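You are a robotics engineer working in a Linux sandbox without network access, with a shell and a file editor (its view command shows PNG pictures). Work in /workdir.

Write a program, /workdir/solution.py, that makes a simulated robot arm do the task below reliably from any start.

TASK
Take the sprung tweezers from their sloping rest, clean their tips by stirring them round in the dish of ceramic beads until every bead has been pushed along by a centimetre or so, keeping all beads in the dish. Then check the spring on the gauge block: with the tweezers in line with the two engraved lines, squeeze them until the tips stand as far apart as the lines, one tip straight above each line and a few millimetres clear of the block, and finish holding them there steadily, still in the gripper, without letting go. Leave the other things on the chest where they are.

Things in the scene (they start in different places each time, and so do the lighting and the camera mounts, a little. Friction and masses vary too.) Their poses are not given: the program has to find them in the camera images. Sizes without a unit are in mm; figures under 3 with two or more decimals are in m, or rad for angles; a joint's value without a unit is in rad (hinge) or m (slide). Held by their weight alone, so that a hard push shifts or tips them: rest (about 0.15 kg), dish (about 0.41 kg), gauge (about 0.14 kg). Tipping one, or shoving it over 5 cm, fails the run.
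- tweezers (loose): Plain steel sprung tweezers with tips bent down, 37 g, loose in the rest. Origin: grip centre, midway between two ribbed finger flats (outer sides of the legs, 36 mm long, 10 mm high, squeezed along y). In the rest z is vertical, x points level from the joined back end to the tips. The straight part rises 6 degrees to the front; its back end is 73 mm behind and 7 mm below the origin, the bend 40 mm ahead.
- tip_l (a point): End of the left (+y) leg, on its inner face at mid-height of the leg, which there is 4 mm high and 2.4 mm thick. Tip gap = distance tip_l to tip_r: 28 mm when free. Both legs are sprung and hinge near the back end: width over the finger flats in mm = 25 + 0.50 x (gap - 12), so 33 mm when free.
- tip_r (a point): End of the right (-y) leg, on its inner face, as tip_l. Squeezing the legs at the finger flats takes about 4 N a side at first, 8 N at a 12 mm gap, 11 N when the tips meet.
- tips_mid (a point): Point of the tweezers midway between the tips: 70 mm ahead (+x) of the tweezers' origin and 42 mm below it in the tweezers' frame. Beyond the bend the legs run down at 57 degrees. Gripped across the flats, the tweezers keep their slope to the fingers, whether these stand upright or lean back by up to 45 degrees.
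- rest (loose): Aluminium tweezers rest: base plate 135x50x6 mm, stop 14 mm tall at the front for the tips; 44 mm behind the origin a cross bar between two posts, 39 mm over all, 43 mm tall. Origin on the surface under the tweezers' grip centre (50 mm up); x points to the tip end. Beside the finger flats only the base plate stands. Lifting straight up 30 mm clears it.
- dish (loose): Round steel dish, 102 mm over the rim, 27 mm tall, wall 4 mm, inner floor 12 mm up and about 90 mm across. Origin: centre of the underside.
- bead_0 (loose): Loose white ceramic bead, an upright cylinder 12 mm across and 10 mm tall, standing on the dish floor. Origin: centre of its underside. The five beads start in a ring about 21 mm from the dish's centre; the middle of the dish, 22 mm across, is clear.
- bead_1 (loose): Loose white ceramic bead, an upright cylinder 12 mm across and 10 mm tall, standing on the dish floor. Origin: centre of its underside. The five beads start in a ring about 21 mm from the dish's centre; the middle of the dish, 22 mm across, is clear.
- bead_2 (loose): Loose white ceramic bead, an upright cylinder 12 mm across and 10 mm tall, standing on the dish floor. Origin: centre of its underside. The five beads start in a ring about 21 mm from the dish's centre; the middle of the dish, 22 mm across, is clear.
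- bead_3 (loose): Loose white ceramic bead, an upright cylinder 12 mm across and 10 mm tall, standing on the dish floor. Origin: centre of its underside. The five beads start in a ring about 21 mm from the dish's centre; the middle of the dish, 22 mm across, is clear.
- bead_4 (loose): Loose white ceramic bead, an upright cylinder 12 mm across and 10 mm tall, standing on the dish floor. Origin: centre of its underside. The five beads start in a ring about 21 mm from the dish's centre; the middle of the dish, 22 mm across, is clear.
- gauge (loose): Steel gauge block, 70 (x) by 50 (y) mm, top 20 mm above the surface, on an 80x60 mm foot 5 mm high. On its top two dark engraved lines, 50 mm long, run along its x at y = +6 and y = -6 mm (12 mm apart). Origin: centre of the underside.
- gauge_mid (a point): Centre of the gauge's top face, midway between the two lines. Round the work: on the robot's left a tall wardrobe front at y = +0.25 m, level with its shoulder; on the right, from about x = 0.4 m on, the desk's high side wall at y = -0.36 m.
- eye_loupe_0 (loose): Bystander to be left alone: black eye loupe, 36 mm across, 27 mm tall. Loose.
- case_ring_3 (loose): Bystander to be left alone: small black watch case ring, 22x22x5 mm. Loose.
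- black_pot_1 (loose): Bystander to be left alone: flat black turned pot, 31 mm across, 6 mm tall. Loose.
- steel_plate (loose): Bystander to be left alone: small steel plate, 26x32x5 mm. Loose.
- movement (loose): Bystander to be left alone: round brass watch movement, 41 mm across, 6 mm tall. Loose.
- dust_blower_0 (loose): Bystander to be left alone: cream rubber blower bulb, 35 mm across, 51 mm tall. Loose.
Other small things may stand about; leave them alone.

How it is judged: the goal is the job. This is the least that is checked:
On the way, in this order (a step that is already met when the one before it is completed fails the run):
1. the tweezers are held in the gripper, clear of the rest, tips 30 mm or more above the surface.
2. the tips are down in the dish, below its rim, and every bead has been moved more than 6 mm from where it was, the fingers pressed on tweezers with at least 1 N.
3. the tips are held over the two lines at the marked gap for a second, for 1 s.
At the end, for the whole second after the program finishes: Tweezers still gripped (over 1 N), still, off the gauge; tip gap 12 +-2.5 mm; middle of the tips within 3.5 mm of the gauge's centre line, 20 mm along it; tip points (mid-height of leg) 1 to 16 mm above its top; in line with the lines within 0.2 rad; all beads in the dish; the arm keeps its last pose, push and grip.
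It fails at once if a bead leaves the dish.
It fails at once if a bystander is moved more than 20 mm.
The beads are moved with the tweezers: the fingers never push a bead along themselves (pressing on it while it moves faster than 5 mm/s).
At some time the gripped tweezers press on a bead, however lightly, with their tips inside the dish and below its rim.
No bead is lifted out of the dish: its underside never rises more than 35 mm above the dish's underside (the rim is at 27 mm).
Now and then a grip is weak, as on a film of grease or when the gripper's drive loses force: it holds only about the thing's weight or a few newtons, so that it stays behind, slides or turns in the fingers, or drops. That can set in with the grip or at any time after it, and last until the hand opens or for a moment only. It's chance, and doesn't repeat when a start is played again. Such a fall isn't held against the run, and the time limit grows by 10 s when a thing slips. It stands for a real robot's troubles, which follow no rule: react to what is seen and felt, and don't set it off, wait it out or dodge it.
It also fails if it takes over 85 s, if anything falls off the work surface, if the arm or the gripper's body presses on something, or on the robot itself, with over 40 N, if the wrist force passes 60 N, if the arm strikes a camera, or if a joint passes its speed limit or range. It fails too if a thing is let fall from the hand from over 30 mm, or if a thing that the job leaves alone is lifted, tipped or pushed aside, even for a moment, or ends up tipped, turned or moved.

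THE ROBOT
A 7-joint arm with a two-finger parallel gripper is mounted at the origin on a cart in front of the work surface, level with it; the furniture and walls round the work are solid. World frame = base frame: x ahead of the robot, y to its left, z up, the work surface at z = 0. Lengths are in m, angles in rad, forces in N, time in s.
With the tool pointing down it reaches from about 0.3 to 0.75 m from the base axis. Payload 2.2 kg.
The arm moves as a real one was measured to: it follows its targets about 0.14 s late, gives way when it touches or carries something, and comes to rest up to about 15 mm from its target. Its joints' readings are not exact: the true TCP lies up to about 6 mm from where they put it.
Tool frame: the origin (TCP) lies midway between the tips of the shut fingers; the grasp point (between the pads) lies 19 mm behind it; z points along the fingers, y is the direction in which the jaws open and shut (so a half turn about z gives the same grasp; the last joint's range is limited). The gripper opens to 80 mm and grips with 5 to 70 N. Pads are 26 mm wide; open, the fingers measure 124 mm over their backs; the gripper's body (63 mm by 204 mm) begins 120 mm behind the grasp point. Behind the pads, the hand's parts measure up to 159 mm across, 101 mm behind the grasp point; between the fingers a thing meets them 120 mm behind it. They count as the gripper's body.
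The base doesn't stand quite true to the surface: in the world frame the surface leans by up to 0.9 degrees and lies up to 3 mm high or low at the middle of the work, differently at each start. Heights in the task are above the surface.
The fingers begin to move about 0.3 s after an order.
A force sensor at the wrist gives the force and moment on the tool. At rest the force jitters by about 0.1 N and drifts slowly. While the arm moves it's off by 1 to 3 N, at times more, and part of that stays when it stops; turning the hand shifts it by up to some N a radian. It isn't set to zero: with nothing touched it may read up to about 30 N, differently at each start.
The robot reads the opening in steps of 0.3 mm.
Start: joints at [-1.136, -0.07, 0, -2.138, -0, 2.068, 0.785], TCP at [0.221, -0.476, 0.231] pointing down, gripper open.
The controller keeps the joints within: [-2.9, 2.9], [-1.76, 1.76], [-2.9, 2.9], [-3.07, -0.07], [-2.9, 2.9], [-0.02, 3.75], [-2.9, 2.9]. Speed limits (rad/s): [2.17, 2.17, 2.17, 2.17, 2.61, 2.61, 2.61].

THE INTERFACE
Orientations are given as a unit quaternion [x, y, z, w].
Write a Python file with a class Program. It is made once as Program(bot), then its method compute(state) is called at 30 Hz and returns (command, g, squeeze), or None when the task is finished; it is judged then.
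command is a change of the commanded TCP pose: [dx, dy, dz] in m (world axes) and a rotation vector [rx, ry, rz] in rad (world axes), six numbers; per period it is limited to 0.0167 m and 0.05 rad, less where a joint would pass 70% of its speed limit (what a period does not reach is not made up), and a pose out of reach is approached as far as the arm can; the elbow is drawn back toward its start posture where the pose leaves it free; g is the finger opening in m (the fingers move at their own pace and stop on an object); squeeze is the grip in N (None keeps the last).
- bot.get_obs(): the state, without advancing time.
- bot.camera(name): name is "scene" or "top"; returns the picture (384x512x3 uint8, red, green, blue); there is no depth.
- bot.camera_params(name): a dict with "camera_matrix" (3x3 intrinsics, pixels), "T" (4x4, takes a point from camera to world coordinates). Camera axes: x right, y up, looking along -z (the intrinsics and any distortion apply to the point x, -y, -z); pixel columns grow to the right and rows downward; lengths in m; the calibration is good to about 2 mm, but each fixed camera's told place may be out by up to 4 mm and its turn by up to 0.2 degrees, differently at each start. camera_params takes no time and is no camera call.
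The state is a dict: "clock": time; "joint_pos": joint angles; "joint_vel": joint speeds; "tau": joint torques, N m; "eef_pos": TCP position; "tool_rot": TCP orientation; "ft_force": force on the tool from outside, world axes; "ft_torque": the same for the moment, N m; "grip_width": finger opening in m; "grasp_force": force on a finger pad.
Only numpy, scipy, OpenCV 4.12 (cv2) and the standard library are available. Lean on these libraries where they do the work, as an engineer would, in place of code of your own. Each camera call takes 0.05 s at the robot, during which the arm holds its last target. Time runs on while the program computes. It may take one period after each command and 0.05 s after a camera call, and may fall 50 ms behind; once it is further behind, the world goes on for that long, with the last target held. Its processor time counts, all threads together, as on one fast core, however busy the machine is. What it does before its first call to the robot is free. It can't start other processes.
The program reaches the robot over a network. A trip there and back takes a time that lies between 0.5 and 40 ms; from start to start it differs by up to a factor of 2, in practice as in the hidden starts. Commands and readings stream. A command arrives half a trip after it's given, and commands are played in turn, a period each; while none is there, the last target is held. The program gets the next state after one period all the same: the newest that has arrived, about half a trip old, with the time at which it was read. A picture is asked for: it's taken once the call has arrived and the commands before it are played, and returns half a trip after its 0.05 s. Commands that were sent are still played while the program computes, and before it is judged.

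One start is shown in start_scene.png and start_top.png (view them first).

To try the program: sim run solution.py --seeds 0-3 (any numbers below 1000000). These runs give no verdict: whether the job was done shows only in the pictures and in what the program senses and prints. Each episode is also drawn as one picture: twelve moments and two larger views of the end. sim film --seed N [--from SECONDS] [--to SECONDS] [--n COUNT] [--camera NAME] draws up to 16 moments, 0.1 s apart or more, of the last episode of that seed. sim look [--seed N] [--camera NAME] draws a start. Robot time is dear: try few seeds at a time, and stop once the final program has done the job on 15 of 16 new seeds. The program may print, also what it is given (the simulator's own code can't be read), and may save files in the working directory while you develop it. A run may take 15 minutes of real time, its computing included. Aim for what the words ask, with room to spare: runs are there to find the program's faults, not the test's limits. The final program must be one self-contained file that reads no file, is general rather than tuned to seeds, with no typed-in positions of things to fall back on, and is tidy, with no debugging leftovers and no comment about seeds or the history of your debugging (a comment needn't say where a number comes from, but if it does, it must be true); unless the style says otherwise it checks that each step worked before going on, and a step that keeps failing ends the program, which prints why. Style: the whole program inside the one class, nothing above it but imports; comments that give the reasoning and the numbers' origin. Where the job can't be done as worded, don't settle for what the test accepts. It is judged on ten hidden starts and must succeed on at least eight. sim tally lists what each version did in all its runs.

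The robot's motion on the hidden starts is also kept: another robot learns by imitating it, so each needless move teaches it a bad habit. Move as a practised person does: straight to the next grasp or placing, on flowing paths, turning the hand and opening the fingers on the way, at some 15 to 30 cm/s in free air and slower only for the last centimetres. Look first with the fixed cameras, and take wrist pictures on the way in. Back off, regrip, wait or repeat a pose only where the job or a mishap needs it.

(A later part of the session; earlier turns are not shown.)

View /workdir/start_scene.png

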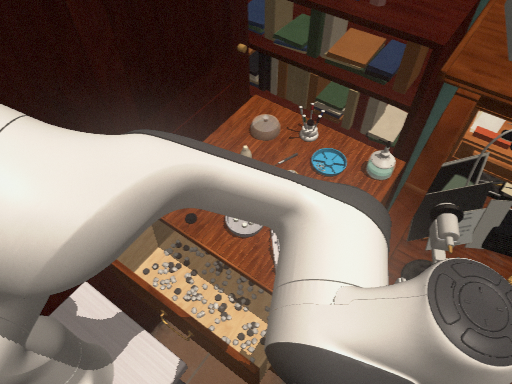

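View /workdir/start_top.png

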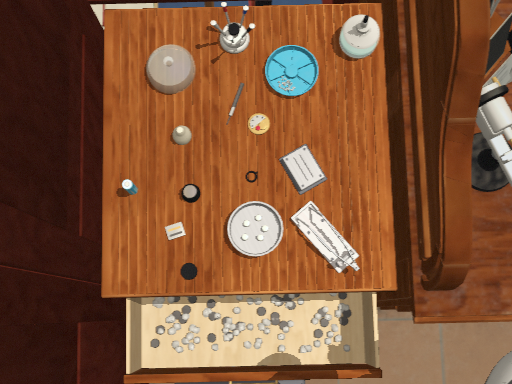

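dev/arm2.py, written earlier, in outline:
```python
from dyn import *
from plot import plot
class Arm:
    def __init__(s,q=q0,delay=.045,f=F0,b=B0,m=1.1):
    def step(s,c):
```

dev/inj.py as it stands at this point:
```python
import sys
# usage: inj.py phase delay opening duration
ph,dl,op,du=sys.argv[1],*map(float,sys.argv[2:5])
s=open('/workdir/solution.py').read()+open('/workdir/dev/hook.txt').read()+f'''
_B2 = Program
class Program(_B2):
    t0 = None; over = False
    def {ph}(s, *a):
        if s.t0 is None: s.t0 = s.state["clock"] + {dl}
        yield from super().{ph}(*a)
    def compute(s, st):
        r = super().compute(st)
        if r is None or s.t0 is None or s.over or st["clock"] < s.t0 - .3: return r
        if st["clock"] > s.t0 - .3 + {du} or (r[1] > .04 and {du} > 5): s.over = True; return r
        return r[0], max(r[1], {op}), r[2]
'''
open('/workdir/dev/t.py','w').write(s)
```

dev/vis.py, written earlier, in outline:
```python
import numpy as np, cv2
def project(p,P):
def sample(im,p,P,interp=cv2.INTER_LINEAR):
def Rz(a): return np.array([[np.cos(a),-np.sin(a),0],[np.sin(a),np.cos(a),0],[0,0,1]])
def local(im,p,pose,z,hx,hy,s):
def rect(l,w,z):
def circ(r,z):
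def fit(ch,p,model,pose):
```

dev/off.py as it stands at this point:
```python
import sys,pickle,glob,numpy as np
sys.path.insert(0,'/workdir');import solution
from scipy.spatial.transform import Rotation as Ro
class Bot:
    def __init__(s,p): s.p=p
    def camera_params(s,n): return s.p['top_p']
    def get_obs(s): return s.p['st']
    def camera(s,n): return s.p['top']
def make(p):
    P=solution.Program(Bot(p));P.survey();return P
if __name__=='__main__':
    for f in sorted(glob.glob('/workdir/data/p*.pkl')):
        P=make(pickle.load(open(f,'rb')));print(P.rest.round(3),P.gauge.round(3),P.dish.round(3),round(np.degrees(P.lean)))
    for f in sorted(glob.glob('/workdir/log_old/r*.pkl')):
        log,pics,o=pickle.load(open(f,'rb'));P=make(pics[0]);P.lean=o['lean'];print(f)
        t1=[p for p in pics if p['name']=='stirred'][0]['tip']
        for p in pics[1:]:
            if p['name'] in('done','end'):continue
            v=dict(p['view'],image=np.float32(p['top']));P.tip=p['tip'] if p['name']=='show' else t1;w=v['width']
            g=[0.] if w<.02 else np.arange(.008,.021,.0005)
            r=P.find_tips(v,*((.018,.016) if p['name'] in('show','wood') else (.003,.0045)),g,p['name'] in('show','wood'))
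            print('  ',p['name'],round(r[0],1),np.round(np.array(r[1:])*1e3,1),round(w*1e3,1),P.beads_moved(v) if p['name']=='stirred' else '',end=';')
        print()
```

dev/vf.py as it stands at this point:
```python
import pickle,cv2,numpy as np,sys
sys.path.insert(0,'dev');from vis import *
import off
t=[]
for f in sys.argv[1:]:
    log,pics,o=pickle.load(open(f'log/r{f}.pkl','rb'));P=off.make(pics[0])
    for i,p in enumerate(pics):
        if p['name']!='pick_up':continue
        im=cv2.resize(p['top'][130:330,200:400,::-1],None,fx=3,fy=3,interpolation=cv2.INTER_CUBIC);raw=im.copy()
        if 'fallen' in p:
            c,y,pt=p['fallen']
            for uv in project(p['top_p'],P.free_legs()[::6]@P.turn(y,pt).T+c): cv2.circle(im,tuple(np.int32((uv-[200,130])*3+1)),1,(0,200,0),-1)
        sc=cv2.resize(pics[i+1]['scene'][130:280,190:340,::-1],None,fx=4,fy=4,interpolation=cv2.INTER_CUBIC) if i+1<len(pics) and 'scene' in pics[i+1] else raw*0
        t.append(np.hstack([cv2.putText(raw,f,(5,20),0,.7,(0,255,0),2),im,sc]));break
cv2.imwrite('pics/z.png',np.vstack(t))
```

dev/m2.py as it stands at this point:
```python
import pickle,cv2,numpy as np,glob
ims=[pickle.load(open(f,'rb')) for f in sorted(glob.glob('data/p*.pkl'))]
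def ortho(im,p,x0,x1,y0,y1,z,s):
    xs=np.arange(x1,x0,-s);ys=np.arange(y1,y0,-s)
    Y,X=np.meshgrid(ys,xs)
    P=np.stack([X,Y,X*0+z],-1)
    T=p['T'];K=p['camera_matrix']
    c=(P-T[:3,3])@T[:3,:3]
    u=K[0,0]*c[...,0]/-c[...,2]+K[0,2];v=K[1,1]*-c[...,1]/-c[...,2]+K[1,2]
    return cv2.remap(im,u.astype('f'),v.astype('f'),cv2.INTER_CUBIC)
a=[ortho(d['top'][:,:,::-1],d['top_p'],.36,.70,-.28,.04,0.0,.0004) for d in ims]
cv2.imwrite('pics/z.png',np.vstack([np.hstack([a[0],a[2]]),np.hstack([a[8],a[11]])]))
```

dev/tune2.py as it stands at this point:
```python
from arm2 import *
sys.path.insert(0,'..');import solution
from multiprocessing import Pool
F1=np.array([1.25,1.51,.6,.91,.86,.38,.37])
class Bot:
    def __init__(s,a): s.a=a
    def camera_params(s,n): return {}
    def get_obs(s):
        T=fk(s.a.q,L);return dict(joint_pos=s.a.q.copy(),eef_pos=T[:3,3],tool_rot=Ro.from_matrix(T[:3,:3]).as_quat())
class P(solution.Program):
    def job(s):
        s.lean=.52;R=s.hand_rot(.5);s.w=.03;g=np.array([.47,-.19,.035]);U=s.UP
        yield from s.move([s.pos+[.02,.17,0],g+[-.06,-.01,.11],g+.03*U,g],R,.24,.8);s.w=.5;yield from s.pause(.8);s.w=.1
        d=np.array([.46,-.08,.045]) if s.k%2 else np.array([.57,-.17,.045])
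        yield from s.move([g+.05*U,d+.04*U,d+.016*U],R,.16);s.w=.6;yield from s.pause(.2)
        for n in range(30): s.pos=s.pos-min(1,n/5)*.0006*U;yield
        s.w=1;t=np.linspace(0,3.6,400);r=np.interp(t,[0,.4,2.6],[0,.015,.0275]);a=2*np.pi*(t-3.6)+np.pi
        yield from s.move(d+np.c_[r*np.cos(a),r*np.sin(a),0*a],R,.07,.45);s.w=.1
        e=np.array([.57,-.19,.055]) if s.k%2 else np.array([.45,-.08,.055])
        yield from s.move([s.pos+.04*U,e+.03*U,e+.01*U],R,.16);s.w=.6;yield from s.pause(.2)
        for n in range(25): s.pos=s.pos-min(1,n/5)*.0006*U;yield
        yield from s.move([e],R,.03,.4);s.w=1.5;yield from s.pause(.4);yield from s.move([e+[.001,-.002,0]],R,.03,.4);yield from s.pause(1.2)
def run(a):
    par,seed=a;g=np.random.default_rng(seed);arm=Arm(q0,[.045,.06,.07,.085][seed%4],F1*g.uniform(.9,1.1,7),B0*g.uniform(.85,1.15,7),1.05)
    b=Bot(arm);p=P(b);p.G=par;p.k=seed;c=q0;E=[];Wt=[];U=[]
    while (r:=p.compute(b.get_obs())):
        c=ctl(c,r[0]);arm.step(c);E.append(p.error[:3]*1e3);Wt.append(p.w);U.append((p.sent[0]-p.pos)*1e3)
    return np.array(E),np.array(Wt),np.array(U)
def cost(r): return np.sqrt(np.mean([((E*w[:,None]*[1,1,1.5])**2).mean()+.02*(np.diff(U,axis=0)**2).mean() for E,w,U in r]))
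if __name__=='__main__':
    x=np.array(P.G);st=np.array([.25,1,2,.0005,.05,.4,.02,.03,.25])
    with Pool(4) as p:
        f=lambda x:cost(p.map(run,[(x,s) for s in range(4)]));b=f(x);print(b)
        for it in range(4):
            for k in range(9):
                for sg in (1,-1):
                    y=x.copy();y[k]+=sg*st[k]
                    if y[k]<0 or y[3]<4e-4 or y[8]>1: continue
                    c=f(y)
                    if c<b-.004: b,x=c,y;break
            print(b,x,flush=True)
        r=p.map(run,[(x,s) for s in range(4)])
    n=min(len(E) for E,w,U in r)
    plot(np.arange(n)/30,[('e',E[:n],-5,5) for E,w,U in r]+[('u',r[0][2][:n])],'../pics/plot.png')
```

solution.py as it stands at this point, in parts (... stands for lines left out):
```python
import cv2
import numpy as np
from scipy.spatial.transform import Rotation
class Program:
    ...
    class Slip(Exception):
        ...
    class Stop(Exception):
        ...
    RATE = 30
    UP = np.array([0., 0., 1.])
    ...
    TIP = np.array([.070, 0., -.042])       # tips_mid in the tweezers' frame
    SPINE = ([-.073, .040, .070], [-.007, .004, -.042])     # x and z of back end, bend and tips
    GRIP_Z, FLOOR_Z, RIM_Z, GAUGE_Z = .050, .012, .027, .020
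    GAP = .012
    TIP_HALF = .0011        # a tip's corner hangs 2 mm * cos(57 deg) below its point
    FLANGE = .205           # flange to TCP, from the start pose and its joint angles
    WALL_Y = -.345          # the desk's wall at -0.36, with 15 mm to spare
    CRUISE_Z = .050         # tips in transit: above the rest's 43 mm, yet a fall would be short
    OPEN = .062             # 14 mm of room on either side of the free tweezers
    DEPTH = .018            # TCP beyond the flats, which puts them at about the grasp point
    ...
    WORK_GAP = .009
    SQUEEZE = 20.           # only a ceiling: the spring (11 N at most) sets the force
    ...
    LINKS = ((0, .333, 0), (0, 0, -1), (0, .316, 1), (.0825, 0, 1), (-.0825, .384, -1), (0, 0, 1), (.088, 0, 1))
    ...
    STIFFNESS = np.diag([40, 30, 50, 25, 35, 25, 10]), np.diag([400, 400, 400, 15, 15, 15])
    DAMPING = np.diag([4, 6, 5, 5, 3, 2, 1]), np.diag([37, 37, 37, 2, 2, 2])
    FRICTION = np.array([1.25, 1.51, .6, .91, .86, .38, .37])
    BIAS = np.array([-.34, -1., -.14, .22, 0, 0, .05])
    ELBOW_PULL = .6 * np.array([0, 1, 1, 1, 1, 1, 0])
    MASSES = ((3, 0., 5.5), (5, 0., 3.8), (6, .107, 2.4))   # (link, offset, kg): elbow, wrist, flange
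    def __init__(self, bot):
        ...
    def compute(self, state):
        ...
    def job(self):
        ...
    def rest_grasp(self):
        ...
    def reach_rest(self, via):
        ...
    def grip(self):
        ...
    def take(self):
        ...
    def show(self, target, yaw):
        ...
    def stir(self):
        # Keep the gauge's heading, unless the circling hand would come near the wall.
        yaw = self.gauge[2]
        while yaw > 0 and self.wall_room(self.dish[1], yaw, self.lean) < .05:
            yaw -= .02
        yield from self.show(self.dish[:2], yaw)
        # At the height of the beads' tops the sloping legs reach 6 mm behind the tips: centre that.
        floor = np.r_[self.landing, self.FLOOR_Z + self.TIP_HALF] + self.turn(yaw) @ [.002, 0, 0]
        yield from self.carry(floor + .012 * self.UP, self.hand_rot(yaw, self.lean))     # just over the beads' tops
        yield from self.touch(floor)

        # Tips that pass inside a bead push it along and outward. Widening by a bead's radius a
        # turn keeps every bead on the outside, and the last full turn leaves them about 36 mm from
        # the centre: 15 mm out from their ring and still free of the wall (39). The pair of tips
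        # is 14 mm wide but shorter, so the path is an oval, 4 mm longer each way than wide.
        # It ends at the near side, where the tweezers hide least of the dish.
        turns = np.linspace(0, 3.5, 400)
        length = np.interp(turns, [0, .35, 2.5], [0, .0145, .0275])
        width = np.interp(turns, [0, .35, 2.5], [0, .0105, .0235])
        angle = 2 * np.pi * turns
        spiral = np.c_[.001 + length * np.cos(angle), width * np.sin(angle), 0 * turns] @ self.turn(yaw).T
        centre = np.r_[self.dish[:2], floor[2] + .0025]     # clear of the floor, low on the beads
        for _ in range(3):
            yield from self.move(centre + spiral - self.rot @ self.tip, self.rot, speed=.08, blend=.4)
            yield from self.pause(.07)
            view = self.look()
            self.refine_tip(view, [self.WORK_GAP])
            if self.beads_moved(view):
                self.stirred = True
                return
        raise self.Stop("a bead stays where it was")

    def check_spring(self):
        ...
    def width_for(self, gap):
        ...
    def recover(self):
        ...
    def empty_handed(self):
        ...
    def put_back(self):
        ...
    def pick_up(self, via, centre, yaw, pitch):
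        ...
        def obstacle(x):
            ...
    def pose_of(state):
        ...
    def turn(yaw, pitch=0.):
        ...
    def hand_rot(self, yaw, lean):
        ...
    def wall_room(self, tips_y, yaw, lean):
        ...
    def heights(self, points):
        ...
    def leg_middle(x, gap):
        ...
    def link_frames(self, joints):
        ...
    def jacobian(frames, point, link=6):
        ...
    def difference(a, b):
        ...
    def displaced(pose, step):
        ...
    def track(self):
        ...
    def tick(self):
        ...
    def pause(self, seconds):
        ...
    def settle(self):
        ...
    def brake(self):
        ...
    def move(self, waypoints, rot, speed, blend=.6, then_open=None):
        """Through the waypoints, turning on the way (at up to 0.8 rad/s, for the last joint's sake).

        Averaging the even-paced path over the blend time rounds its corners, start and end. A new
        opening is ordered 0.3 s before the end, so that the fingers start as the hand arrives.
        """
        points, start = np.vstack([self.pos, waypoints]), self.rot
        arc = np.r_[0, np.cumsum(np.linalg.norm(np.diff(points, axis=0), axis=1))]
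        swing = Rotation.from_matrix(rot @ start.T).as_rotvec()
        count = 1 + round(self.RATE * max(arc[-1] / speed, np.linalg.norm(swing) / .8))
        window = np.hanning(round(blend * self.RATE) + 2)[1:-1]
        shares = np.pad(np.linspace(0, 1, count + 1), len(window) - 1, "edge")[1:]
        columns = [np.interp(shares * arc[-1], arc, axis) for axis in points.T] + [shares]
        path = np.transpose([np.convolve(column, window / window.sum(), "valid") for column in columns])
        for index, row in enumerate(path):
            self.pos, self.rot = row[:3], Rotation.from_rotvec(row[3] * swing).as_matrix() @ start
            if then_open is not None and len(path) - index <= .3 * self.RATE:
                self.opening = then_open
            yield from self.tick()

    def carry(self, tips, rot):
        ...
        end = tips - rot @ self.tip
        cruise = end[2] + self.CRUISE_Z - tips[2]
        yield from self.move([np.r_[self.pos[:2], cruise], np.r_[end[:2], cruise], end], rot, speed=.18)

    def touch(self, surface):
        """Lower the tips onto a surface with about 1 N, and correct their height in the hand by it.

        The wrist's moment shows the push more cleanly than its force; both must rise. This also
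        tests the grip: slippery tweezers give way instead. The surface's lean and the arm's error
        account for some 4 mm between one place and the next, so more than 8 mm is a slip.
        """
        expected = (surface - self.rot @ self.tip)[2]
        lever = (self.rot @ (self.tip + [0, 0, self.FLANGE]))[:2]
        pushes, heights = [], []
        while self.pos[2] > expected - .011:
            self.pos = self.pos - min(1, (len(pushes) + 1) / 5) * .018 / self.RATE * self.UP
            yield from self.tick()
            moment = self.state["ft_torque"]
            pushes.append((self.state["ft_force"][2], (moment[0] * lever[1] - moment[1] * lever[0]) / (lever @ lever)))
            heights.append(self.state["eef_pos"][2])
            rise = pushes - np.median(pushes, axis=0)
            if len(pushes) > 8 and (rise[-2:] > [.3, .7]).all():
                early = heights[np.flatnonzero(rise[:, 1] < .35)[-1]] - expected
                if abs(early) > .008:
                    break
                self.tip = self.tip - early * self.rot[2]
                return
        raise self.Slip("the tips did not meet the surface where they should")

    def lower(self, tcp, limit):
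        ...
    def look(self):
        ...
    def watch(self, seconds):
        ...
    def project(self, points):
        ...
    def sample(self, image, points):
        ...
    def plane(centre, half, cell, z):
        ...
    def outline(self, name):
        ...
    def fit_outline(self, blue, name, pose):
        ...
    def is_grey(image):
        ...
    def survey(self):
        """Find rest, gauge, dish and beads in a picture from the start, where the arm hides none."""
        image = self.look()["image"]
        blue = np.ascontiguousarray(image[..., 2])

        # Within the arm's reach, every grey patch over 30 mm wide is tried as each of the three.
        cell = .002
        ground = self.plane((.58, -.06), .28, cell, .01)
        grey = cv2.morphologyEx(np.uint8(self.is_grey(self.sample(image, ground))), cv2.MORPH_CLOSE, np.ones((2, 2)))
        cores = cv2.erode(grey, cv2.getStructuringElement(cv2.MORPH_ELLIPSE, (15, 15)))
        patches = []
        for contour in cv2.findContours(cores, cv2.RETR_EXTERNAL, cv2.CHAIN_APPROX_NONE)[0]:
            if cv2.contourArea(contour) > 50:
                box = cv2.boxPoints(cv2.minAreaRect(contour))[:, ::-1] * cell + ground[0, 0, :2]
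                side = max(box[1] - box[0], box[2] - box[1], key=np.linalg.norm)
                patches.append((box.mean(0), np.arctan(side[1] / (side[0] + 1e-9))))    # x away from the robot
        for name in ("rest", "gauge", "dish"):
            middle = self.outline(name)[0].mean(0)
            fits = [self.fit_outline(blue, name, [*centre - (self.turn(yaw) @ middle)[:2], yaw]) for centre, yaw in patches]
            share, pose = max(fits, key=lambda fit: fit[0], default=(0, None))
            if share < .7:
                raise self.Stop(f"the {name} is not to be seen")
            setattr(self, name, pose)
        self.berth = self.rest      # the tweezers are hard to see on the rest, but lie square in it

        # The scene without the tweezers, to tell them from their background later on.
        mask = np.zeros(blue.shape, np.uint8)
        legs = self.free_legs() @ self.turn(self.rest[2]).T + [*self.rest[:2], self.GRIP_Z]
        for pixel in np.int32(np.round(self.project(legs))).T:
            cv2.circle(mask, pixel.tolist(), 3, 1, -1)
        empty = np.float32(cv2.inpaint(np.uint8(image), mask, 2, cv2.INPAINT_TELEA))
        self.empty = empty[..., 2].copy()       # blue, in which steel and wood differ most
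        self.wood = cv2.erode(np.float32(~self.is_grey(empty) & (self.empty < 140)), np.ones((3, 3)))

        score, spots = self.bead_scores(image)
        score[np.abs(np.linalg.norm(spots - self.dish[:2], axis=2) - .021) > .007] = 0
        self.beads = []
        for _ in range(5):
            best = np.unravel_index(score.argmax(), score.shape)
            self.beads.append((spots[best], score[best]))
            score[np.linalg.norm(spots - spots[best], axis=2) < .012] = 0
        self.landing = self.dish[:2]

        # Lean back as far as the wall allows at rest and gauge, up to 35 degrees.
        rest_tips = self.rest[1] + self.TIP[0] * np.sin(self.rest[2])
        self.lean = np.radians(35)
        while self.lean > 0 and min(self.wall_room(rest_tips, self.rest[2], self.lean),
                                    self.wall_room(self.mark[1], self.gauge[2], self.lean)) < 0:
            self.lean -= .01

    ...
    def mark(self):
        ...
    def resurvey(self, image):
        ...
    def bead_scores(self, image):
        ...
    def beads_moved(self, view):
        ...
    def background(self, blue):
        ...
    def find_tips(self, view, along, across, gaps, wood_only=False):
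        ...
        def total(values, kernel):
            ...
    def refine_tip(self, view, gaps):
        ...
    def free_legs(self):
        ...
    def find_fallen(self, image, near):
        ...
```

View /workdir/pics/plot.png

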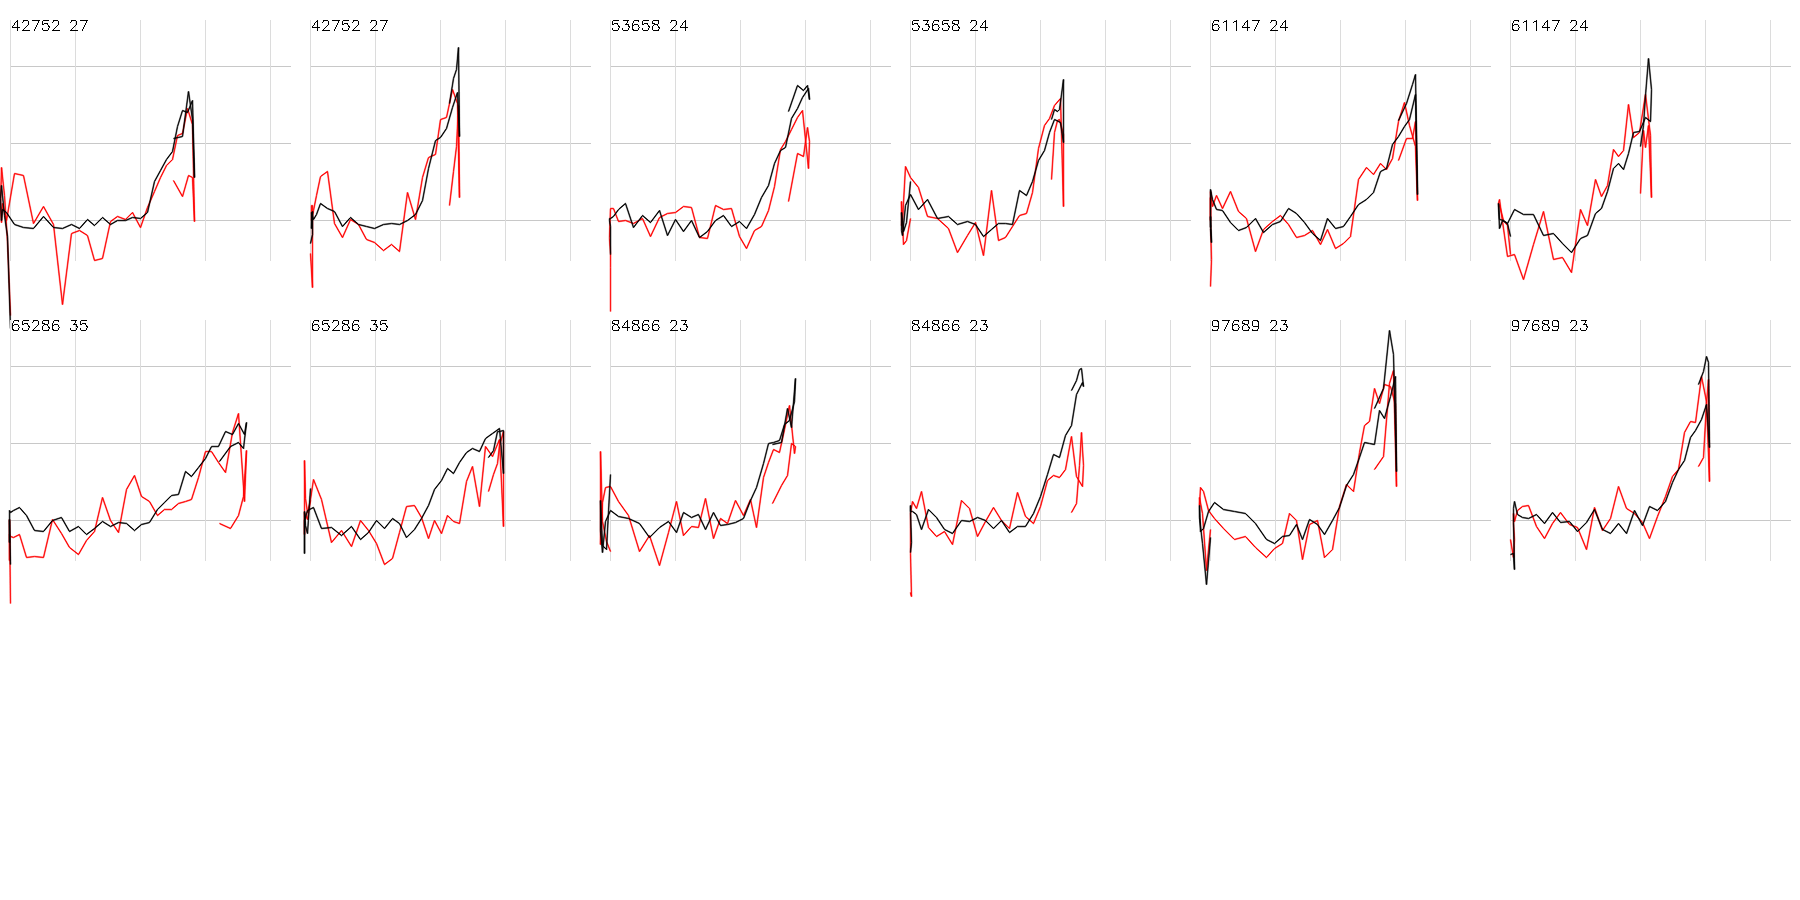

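```bash
cd /workdir; python3 - <<'E'
s=open('solution.py').read()
def rep(a,b):
    global s
    assert a in s,a
    s=s.replace(a,b)
rep("(rise[-2:] > [.3, .7]).all()","(rise[-2:] > [.25, .6]).all()")
rep("rise[:, 1] < .35)","rise[:, 1] < .2)")
rep("expected - .011","expected - .013")
rep("floor[2] + .0025]","floor[2] + .003]")
rep("up to 35 degrees.","up to 30 degrees.");rep("np.radians(35)","np.radians(30)")
rep("+ [shares]\n","+ [1 - (1 - shares) ** 1.3]\n")
rep('''        """Through the waypoints, turning on the way (at up to 0.8 rad/s, for the last joint's sake).

        Averaging''','''        """Through the waypoints, turning on the way.

        The turn averages 0.8 rad/s at most and is mostly done early, as the wrist's joints must
        spin fast once the hand leans back.
        Averaging''')
rep('''        The wrist's moment shows the push more cleanly than its force; both must rise. This also
        tests the grip: slippery tweezers give way instead. The surface's lean and the arm's error
        account for some 4 mm between one place and the next, so more than 8 mm is a slip.''','''        The wrist's moment shows the push more cleanly than its force; both must rise. The grip
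        gives by 4 to 10 mm a newton, so the contact is dated back to where the rise began. This also
        tests the grip: slippery tweezers give way without a push. The surface's lean and the arm's
        error account for some 4 mm between one place and the next, so more than 8 mm is a slip.''')
open('solution.py','w').write(s)
E
cat > dev/first.py <<'E'
from arm2 import *
sys.path.insert(0,'..');import solution
from tune2 import Bot,F1
for x,y,yaw,lean in ((.44,-.19,.35,30),(.48,-.18,.6,30),(.48,-.205,.75,21),(.44,-.2,.55,29)):
    class P(solution.Program):
        def job(s):
            s.lean=np.radians(lean);s.berth=np.array([x,y,yaw]);yield from s.reach_rest(s.porch);yield from s.pause(.3)
    arm=Arm(q0,.06,F1,B0,1.05);b=Bot(arm);p=P(b);c=q0;E=[];V=[];D=[];S=[]
    while (r:=p.compute(b.get_obs())):
        c1=ctl(c,r[0]);V.append(np.abs(c1-c).max()*30);c=c1;o=b.get_obs()['eef_pos'];arm.step(c);n=b.get_obs()['eef_pos'];E.append(np.linalg.norm(p.past[0][0][0]-n));S.append(np.linalg.norm(n-o)*30)
        T=fk(arm.q,L);pts=[T[:3,3]+T[:3,:3]@[a,bb,-cc] for a in(-.0315,.0315) for bb in np.linspace(-.102,.102,9) for cc in(.139,.205)]
        D.append(min(np.hypot(max(.4-u[0],0),max(u[1]+.36,0)) for u in pts))
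    print(len(E)/30,'err',round(max(E)*1e3,1),'rate',round(max(V),2),'wall',round(min(D),3),'v',round(max(S),2))
E
cd dev; python3 first.py; cd ..; mv log/r* log_old/ --backup=t
python3 dev/inj.py show 0.1 .036 0.8; sim run dev/t.py --seeds 50-50
python3 dev/inj.py stir 5.3 .040 0.9; sim run dev/t.py --seeds 51-52
python3 dev/inj.py check_spring 3.2 .040 0.9; sim run dev/t.py --seeds 53-53
python3 dev/inj.py show 0.9 .0345 0.4; sim run dev/t.py --seeds 54-54
```

```text
seed 50: ran (26.91 s, 0.8 s of it while the program computed)
  peaks (forces smoothed over 0.04 s; joint_speed as a share of its limit): {'wrist_N': 1.49, 'joint_speed': 0.52}
  printed:
    Slip at 4.3 s: the force on the pads changed.
      fallen [ 0.408 -0.156  0.027] 0.9 0.22
    Slip at 11.4 s: the tweezers fell on the way back.
      fallen [ 0.421 -0.165  0.027] 0.82 0.22
    Slip at 18.4 s: the fingers missed the fallen tweezers.
      fallen [ 0.421 -0.171  0.027] 1.03 0.22
    Slip at 25.4 s: the fingers missed the fallen tweezers.
    Stopped: the tweezers keep slipping.
    /workdir/log/r18685.pkl lean 27 rest [ 0.468 -0.187  0.775] gauge [ 0.484 -0.048  0.57 ]
seed 50 drawn, picture: /workdir/pics/film_37_50.png
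1 run
seed 51: ran (39.92 s, 0.5 s of it while the program computed)
  peaks (forces smoothed over 0.04 s; joint_speed as a share of its limit): {'wrist_N': 5.77, 'joint_speed': 0.69}
  printed:
      show match 4.0 along 1.0 across 6.5 gap 9
      touch -0.6
    Slip at 9.2 s: the force on the pads changed.
      fallen [ 0.452 -0.123  0.032] 0.77 0.3
      show match 3.5 along 2.0 across -1.5 gap 9
      touch 0.2
      stir match 1.4 along 0.0 across 0.5 gap 9
      touch 0.8
      check_spring match 2.5 along 3.0 across 0.0 gap 17
      watch match 2.8 along 2.0 across 0.0 gap 12
      watch match 2.7 along 2.5 across 0.0 gap 12
    Done: tips +0.1 mm off the centre line, 4.9 mm clear of the block.
    /workdir/log/r77936.pkl lean 25 rest [ 0.475 -0.195  0.432] gauge [ 0.622 -0.148  0.684]
seed 52: ran (13.56 s, 0.28 s of it while the program computed)
  peaks (forces smoothed over 0.04 s; joint_speed as a share of its limit): {'wrist_N': 1.8, 'joint_speed': 0.6}
  printed:
      show match 25.2 along 0.0 across 1.0 gap 9
      touch -0.5
    Slip at 9.1 s: the force on the pads changed.
    Stopped: the fallen tweezers are not seen standing on their tips anywhere.
    /workdir/log/r13152.pkl lean 30 rest [ 0.467 -0.194  0.353] gauge [ 0.502 -0.039  0.593]
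seed 51 drawn, picture: /workdir/pics/film_39_51.png
seed 52 drawn, picture: /workdir/pics/film_39_52.png
2 run
seed 53: ran (56.23 s, 0.34 s of it while the program computed)
  peaks (forces smoothed over 0.04 s; joint_speed as a share of its limit): {'wrist_N': 6.68, 'joint_speed': 0.64}
  printed:
      show match 5.1 along -1.0 across 1.5 gap 9
      touch 0.1
      stir match 7.2 along 0.5 across -0.5 gap 9
      touch -1.7
      check_spring match 0.4 along 3.0 across 4.5 gap 19
    Slip at 17.5 s: the fingers do not hold the spring.
      fallen [ 0.585 -0.184  0.036] 0.55 0.36
      show match 13.6 along 9.0 across -2.0 gap 9
    Slip at 36.0 s: the tips did not meet the surface where they should.
      show match 13.4 along 8.5 across 0.0 gap 9
    Slip at 45.4 s: the tips did not meet the surface where they should.
      show match 12.7 along 8.5 across 0.0 gap 9
    Slip at 54.7 s: the tips did not meet the surface where they should.
    Stopped: the tweezers keep slipping.
    /workdir/log/r36805.pkl lean 26 rest [ 0.446 -0.19   0.724] gauge [ 0.651 -0.144  0.548]
seed 53 drawn, picture: /workdir/pics/film_40_53.png
1 run
seed 54: ran (15.48 s, 0.07 s of it while the program computed)
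  peaks (forces smoothed over 0.04 s; joint_speed as a share of its limit): {'wrist_N': 15.0, 'joint_speed': 0.5}
  printed:
    Slip at 4.7 s: the force on the pads changed.
    Slip at 9.9 s: the fingers feel 13.6 N from the spring.
    Slip at 12.0 s: the fingers feel 0.3 N from the spring.
    Slip at 14.0 s: the fingers feel 0.0 N from the spring.
    Stopped: the tweezers keep slipping.
    /workdir/log/r75007.pkl lean 29 rest [ 0.457 -0.195  0.578] gauge [ 0.652 -0.14   0.665]
seed 54 drawn, picture: /workdir/pics/film_41_54.png
1 run
Traceback (most recent call last):
  File "/workdir/dev/first.py", line 9, in <module>
    while (r:=p.compute(b.get_obs())):
              ~~~~~~~~~^^^^^^^^^^^^^
  File "/workdir/dev/../solution.py", line 81, in compute
    return self.track(), self.opening, self.SQUEEZE
           ~~~~~~~~~~^^
  File "/workdir/dev/../solution.py", line 392, in track
    feedback = .6 * error + .07 * (due_twist - jac @ self.state["joint_vel"]) + self.trim
                                                     ~~~~~~~~~~^^^^^^^^^^^^^
KeyError: 'joint_vel'
```

```bash
cd /workdir; cat > dev/vg.py <<'E'
import pickle,cv2,numpy as np,sys
sys.path.insert(0,'dev');from vis import *
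import off
rows=[]
for f in sys.argv[1:]:
    log,pics,o=pickle.load(open(f'log/r{f}.pkl','rb'));P=off.make(pics[0]);t=[]
    sel=[p for p in pics if p['name'] in('recover','show','end')]
    for p in (sel[:3]+sel[-1:] if len(sel)>4 else sel):
        im=cv2.resize(p['top'][130:340,200:400,::-1],None,fx=2.4,fy=2.4,interpolation=cv2.INTER_CUBIC)
        if 'fallen' in p:
            c,y,pt=p['fallen']
            for uv in project(p['top_p'],P.free_legs()[::12]@P.turn(y,pt).T+c): cv2.circle(im,tuple(np.int32((uv-[200,130])*2.4+1)),1,(0,200,0),-1)
        t.append(cv2.putText(im,f+p['name'],(5,20),0,.7,(0,255,0),2))
    while len(t)<4:t.append(t[0]*0)
    rows.append(np.hstack(t))
cv2.imwrite('pics/z.png',np.vstack(rows))
E
python3 dev/vg.py 18685 13152 36805 75007; sed -i 's/joint_pos=s.a.q.copy(),/joint_pos=s.a.q.copy(),joint_vel=s.a.v.copy(),/' dev/tune2.py; (cd dev; python3 first.py); sim film --seed 54 --from 4.4 --to 10 --n 12 --camera top; sim film --seed 53 --from 25 --to 33 --n 12 --camera top
```

View /workdir/pics/z.png

```text
3.2 err 5.7 rate 1.83 wall 0.044 v 0.24
3.3666666666666667 err 2.8 rate 1.29 wall 0.026 v 0.24
3.5 err 2.4 rate 1.03 wall 0.006 v 0.22
3.2666666666666666 err 3.2 rate 1.45 wall 0.013 v 0.23
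picture: /workdir/pics/part_1_54.png
picture: /workdir/pics/part_2_53.png
```

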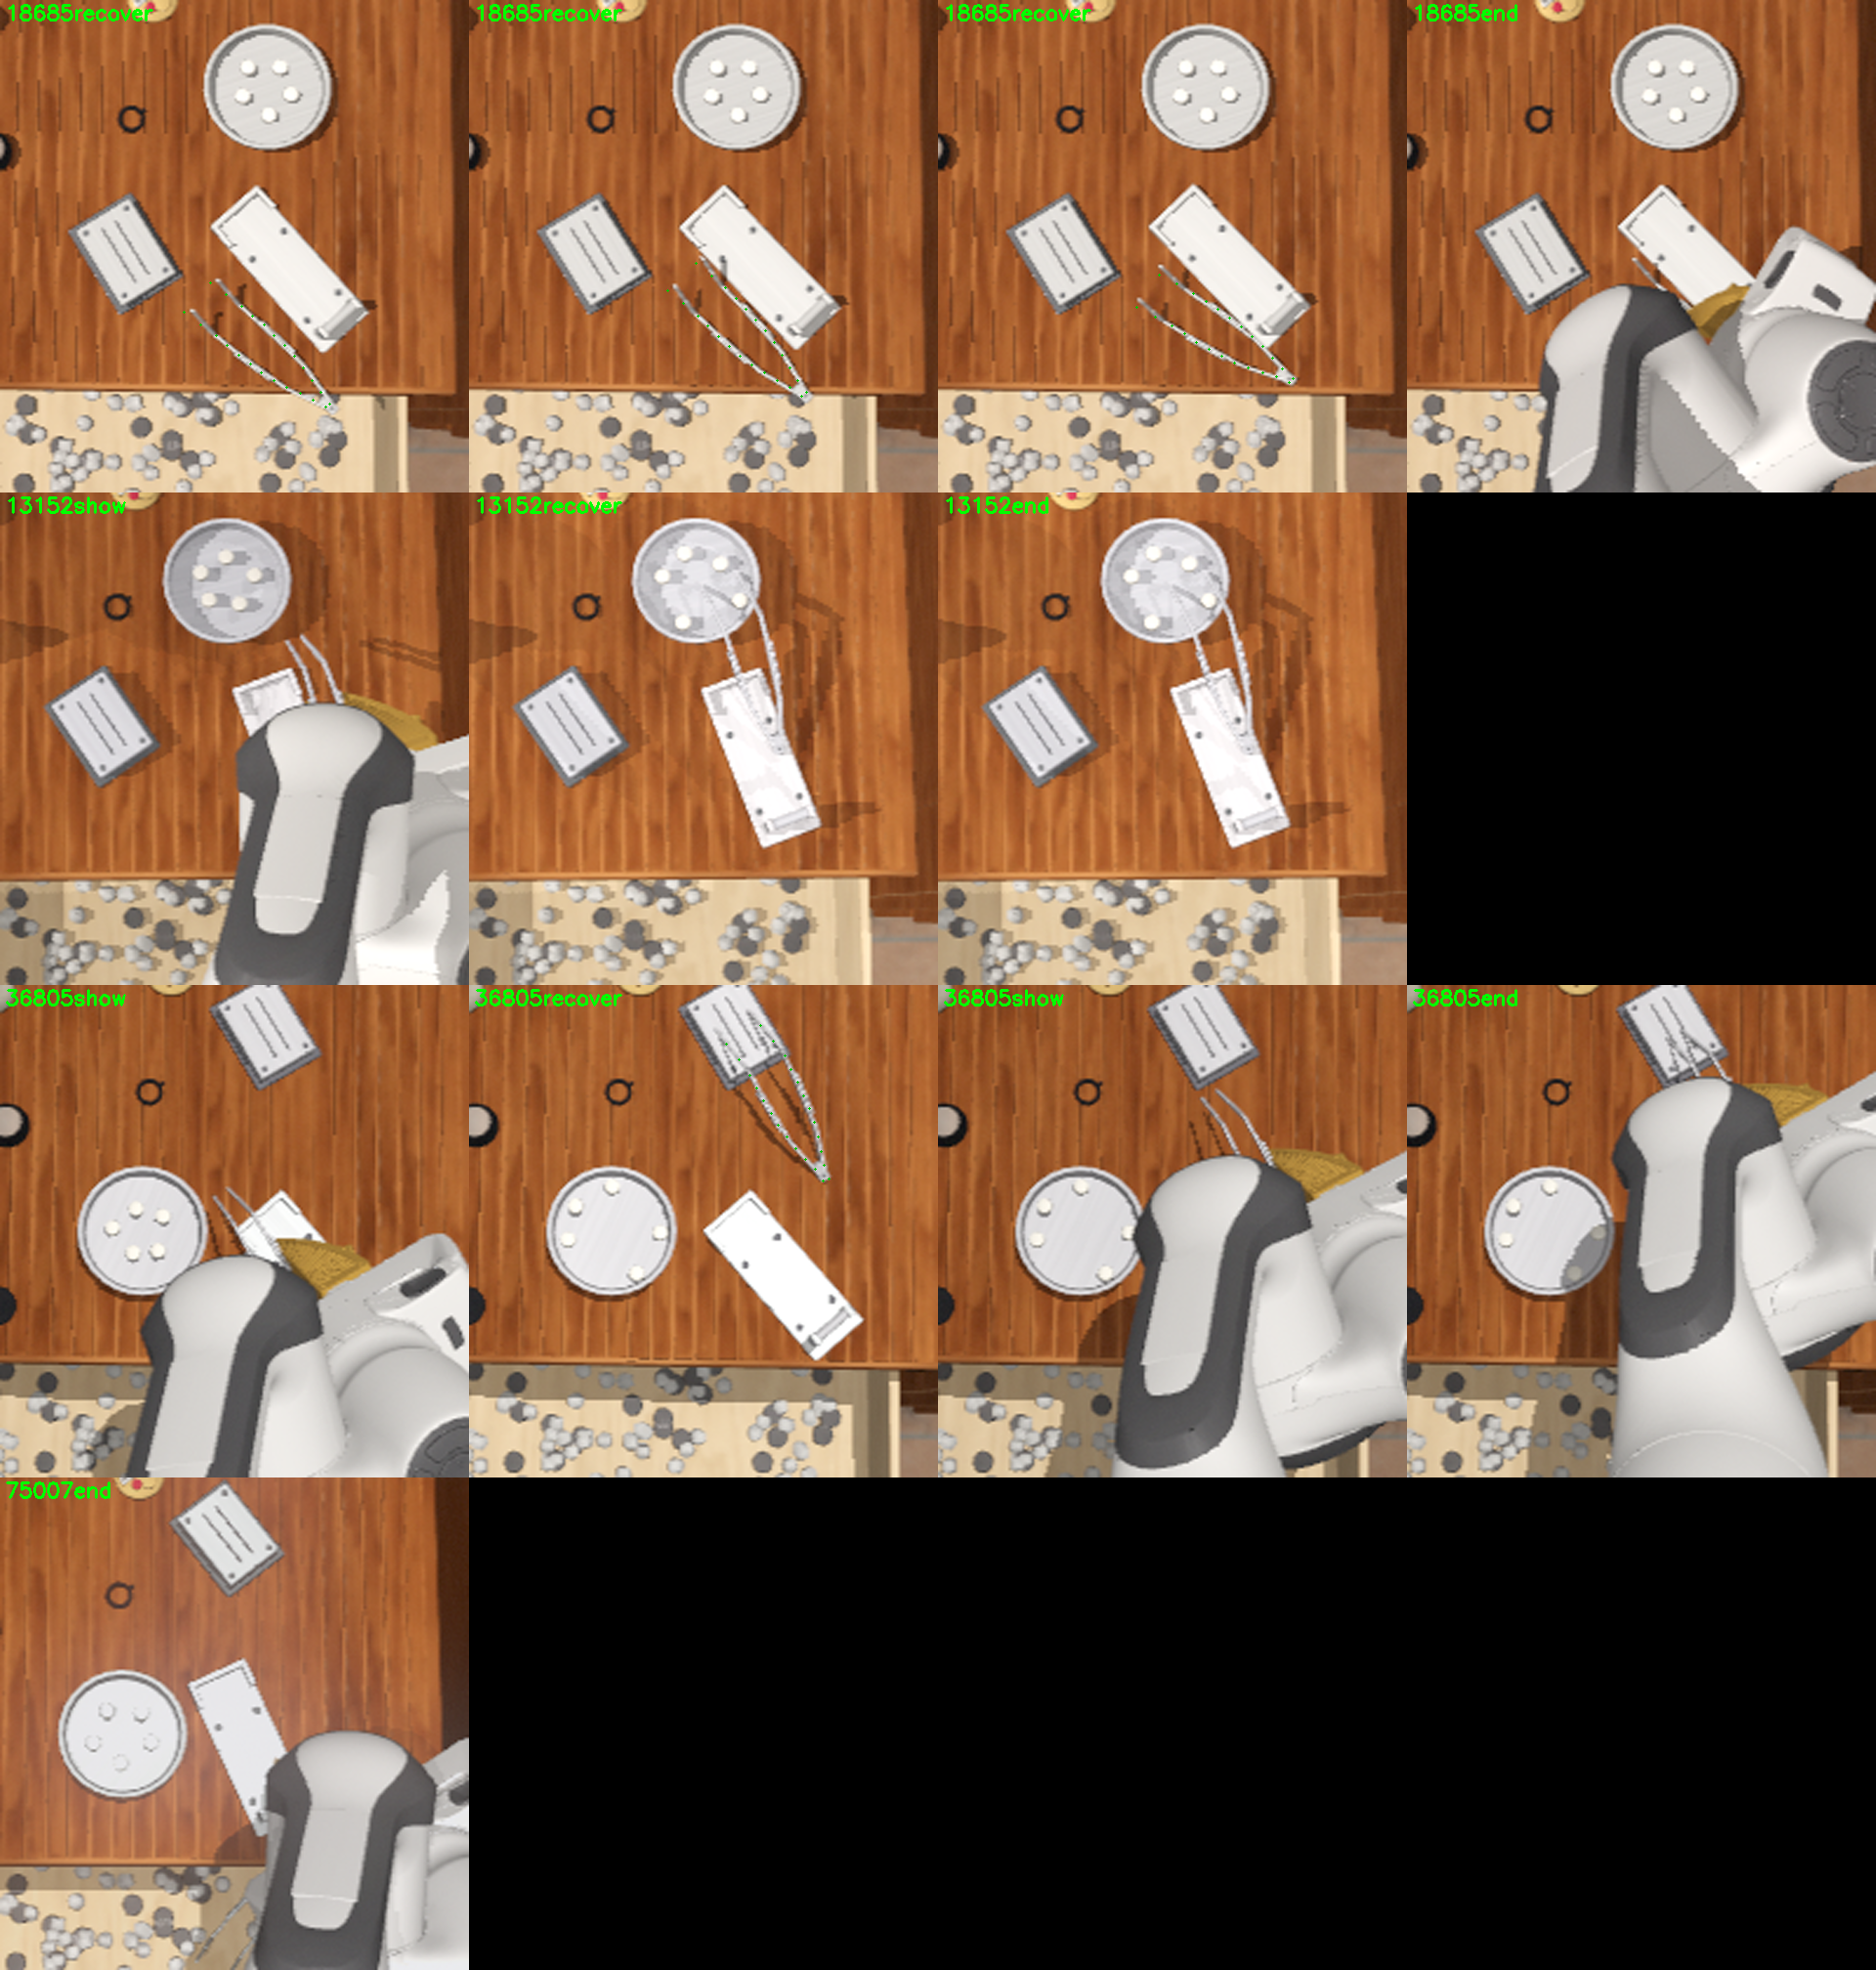

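```bash
cd /workdir; sim film --seed 54 --from 4.5 --to 9.5 --n 12 --camera scene; python3 dev/plot.py log/r75007.pkl
```

View /workdir/pics/part_1_54.png

View /workdir/pics/plot.png

```text
picture: /workdir/pics/part_3_54.png
```

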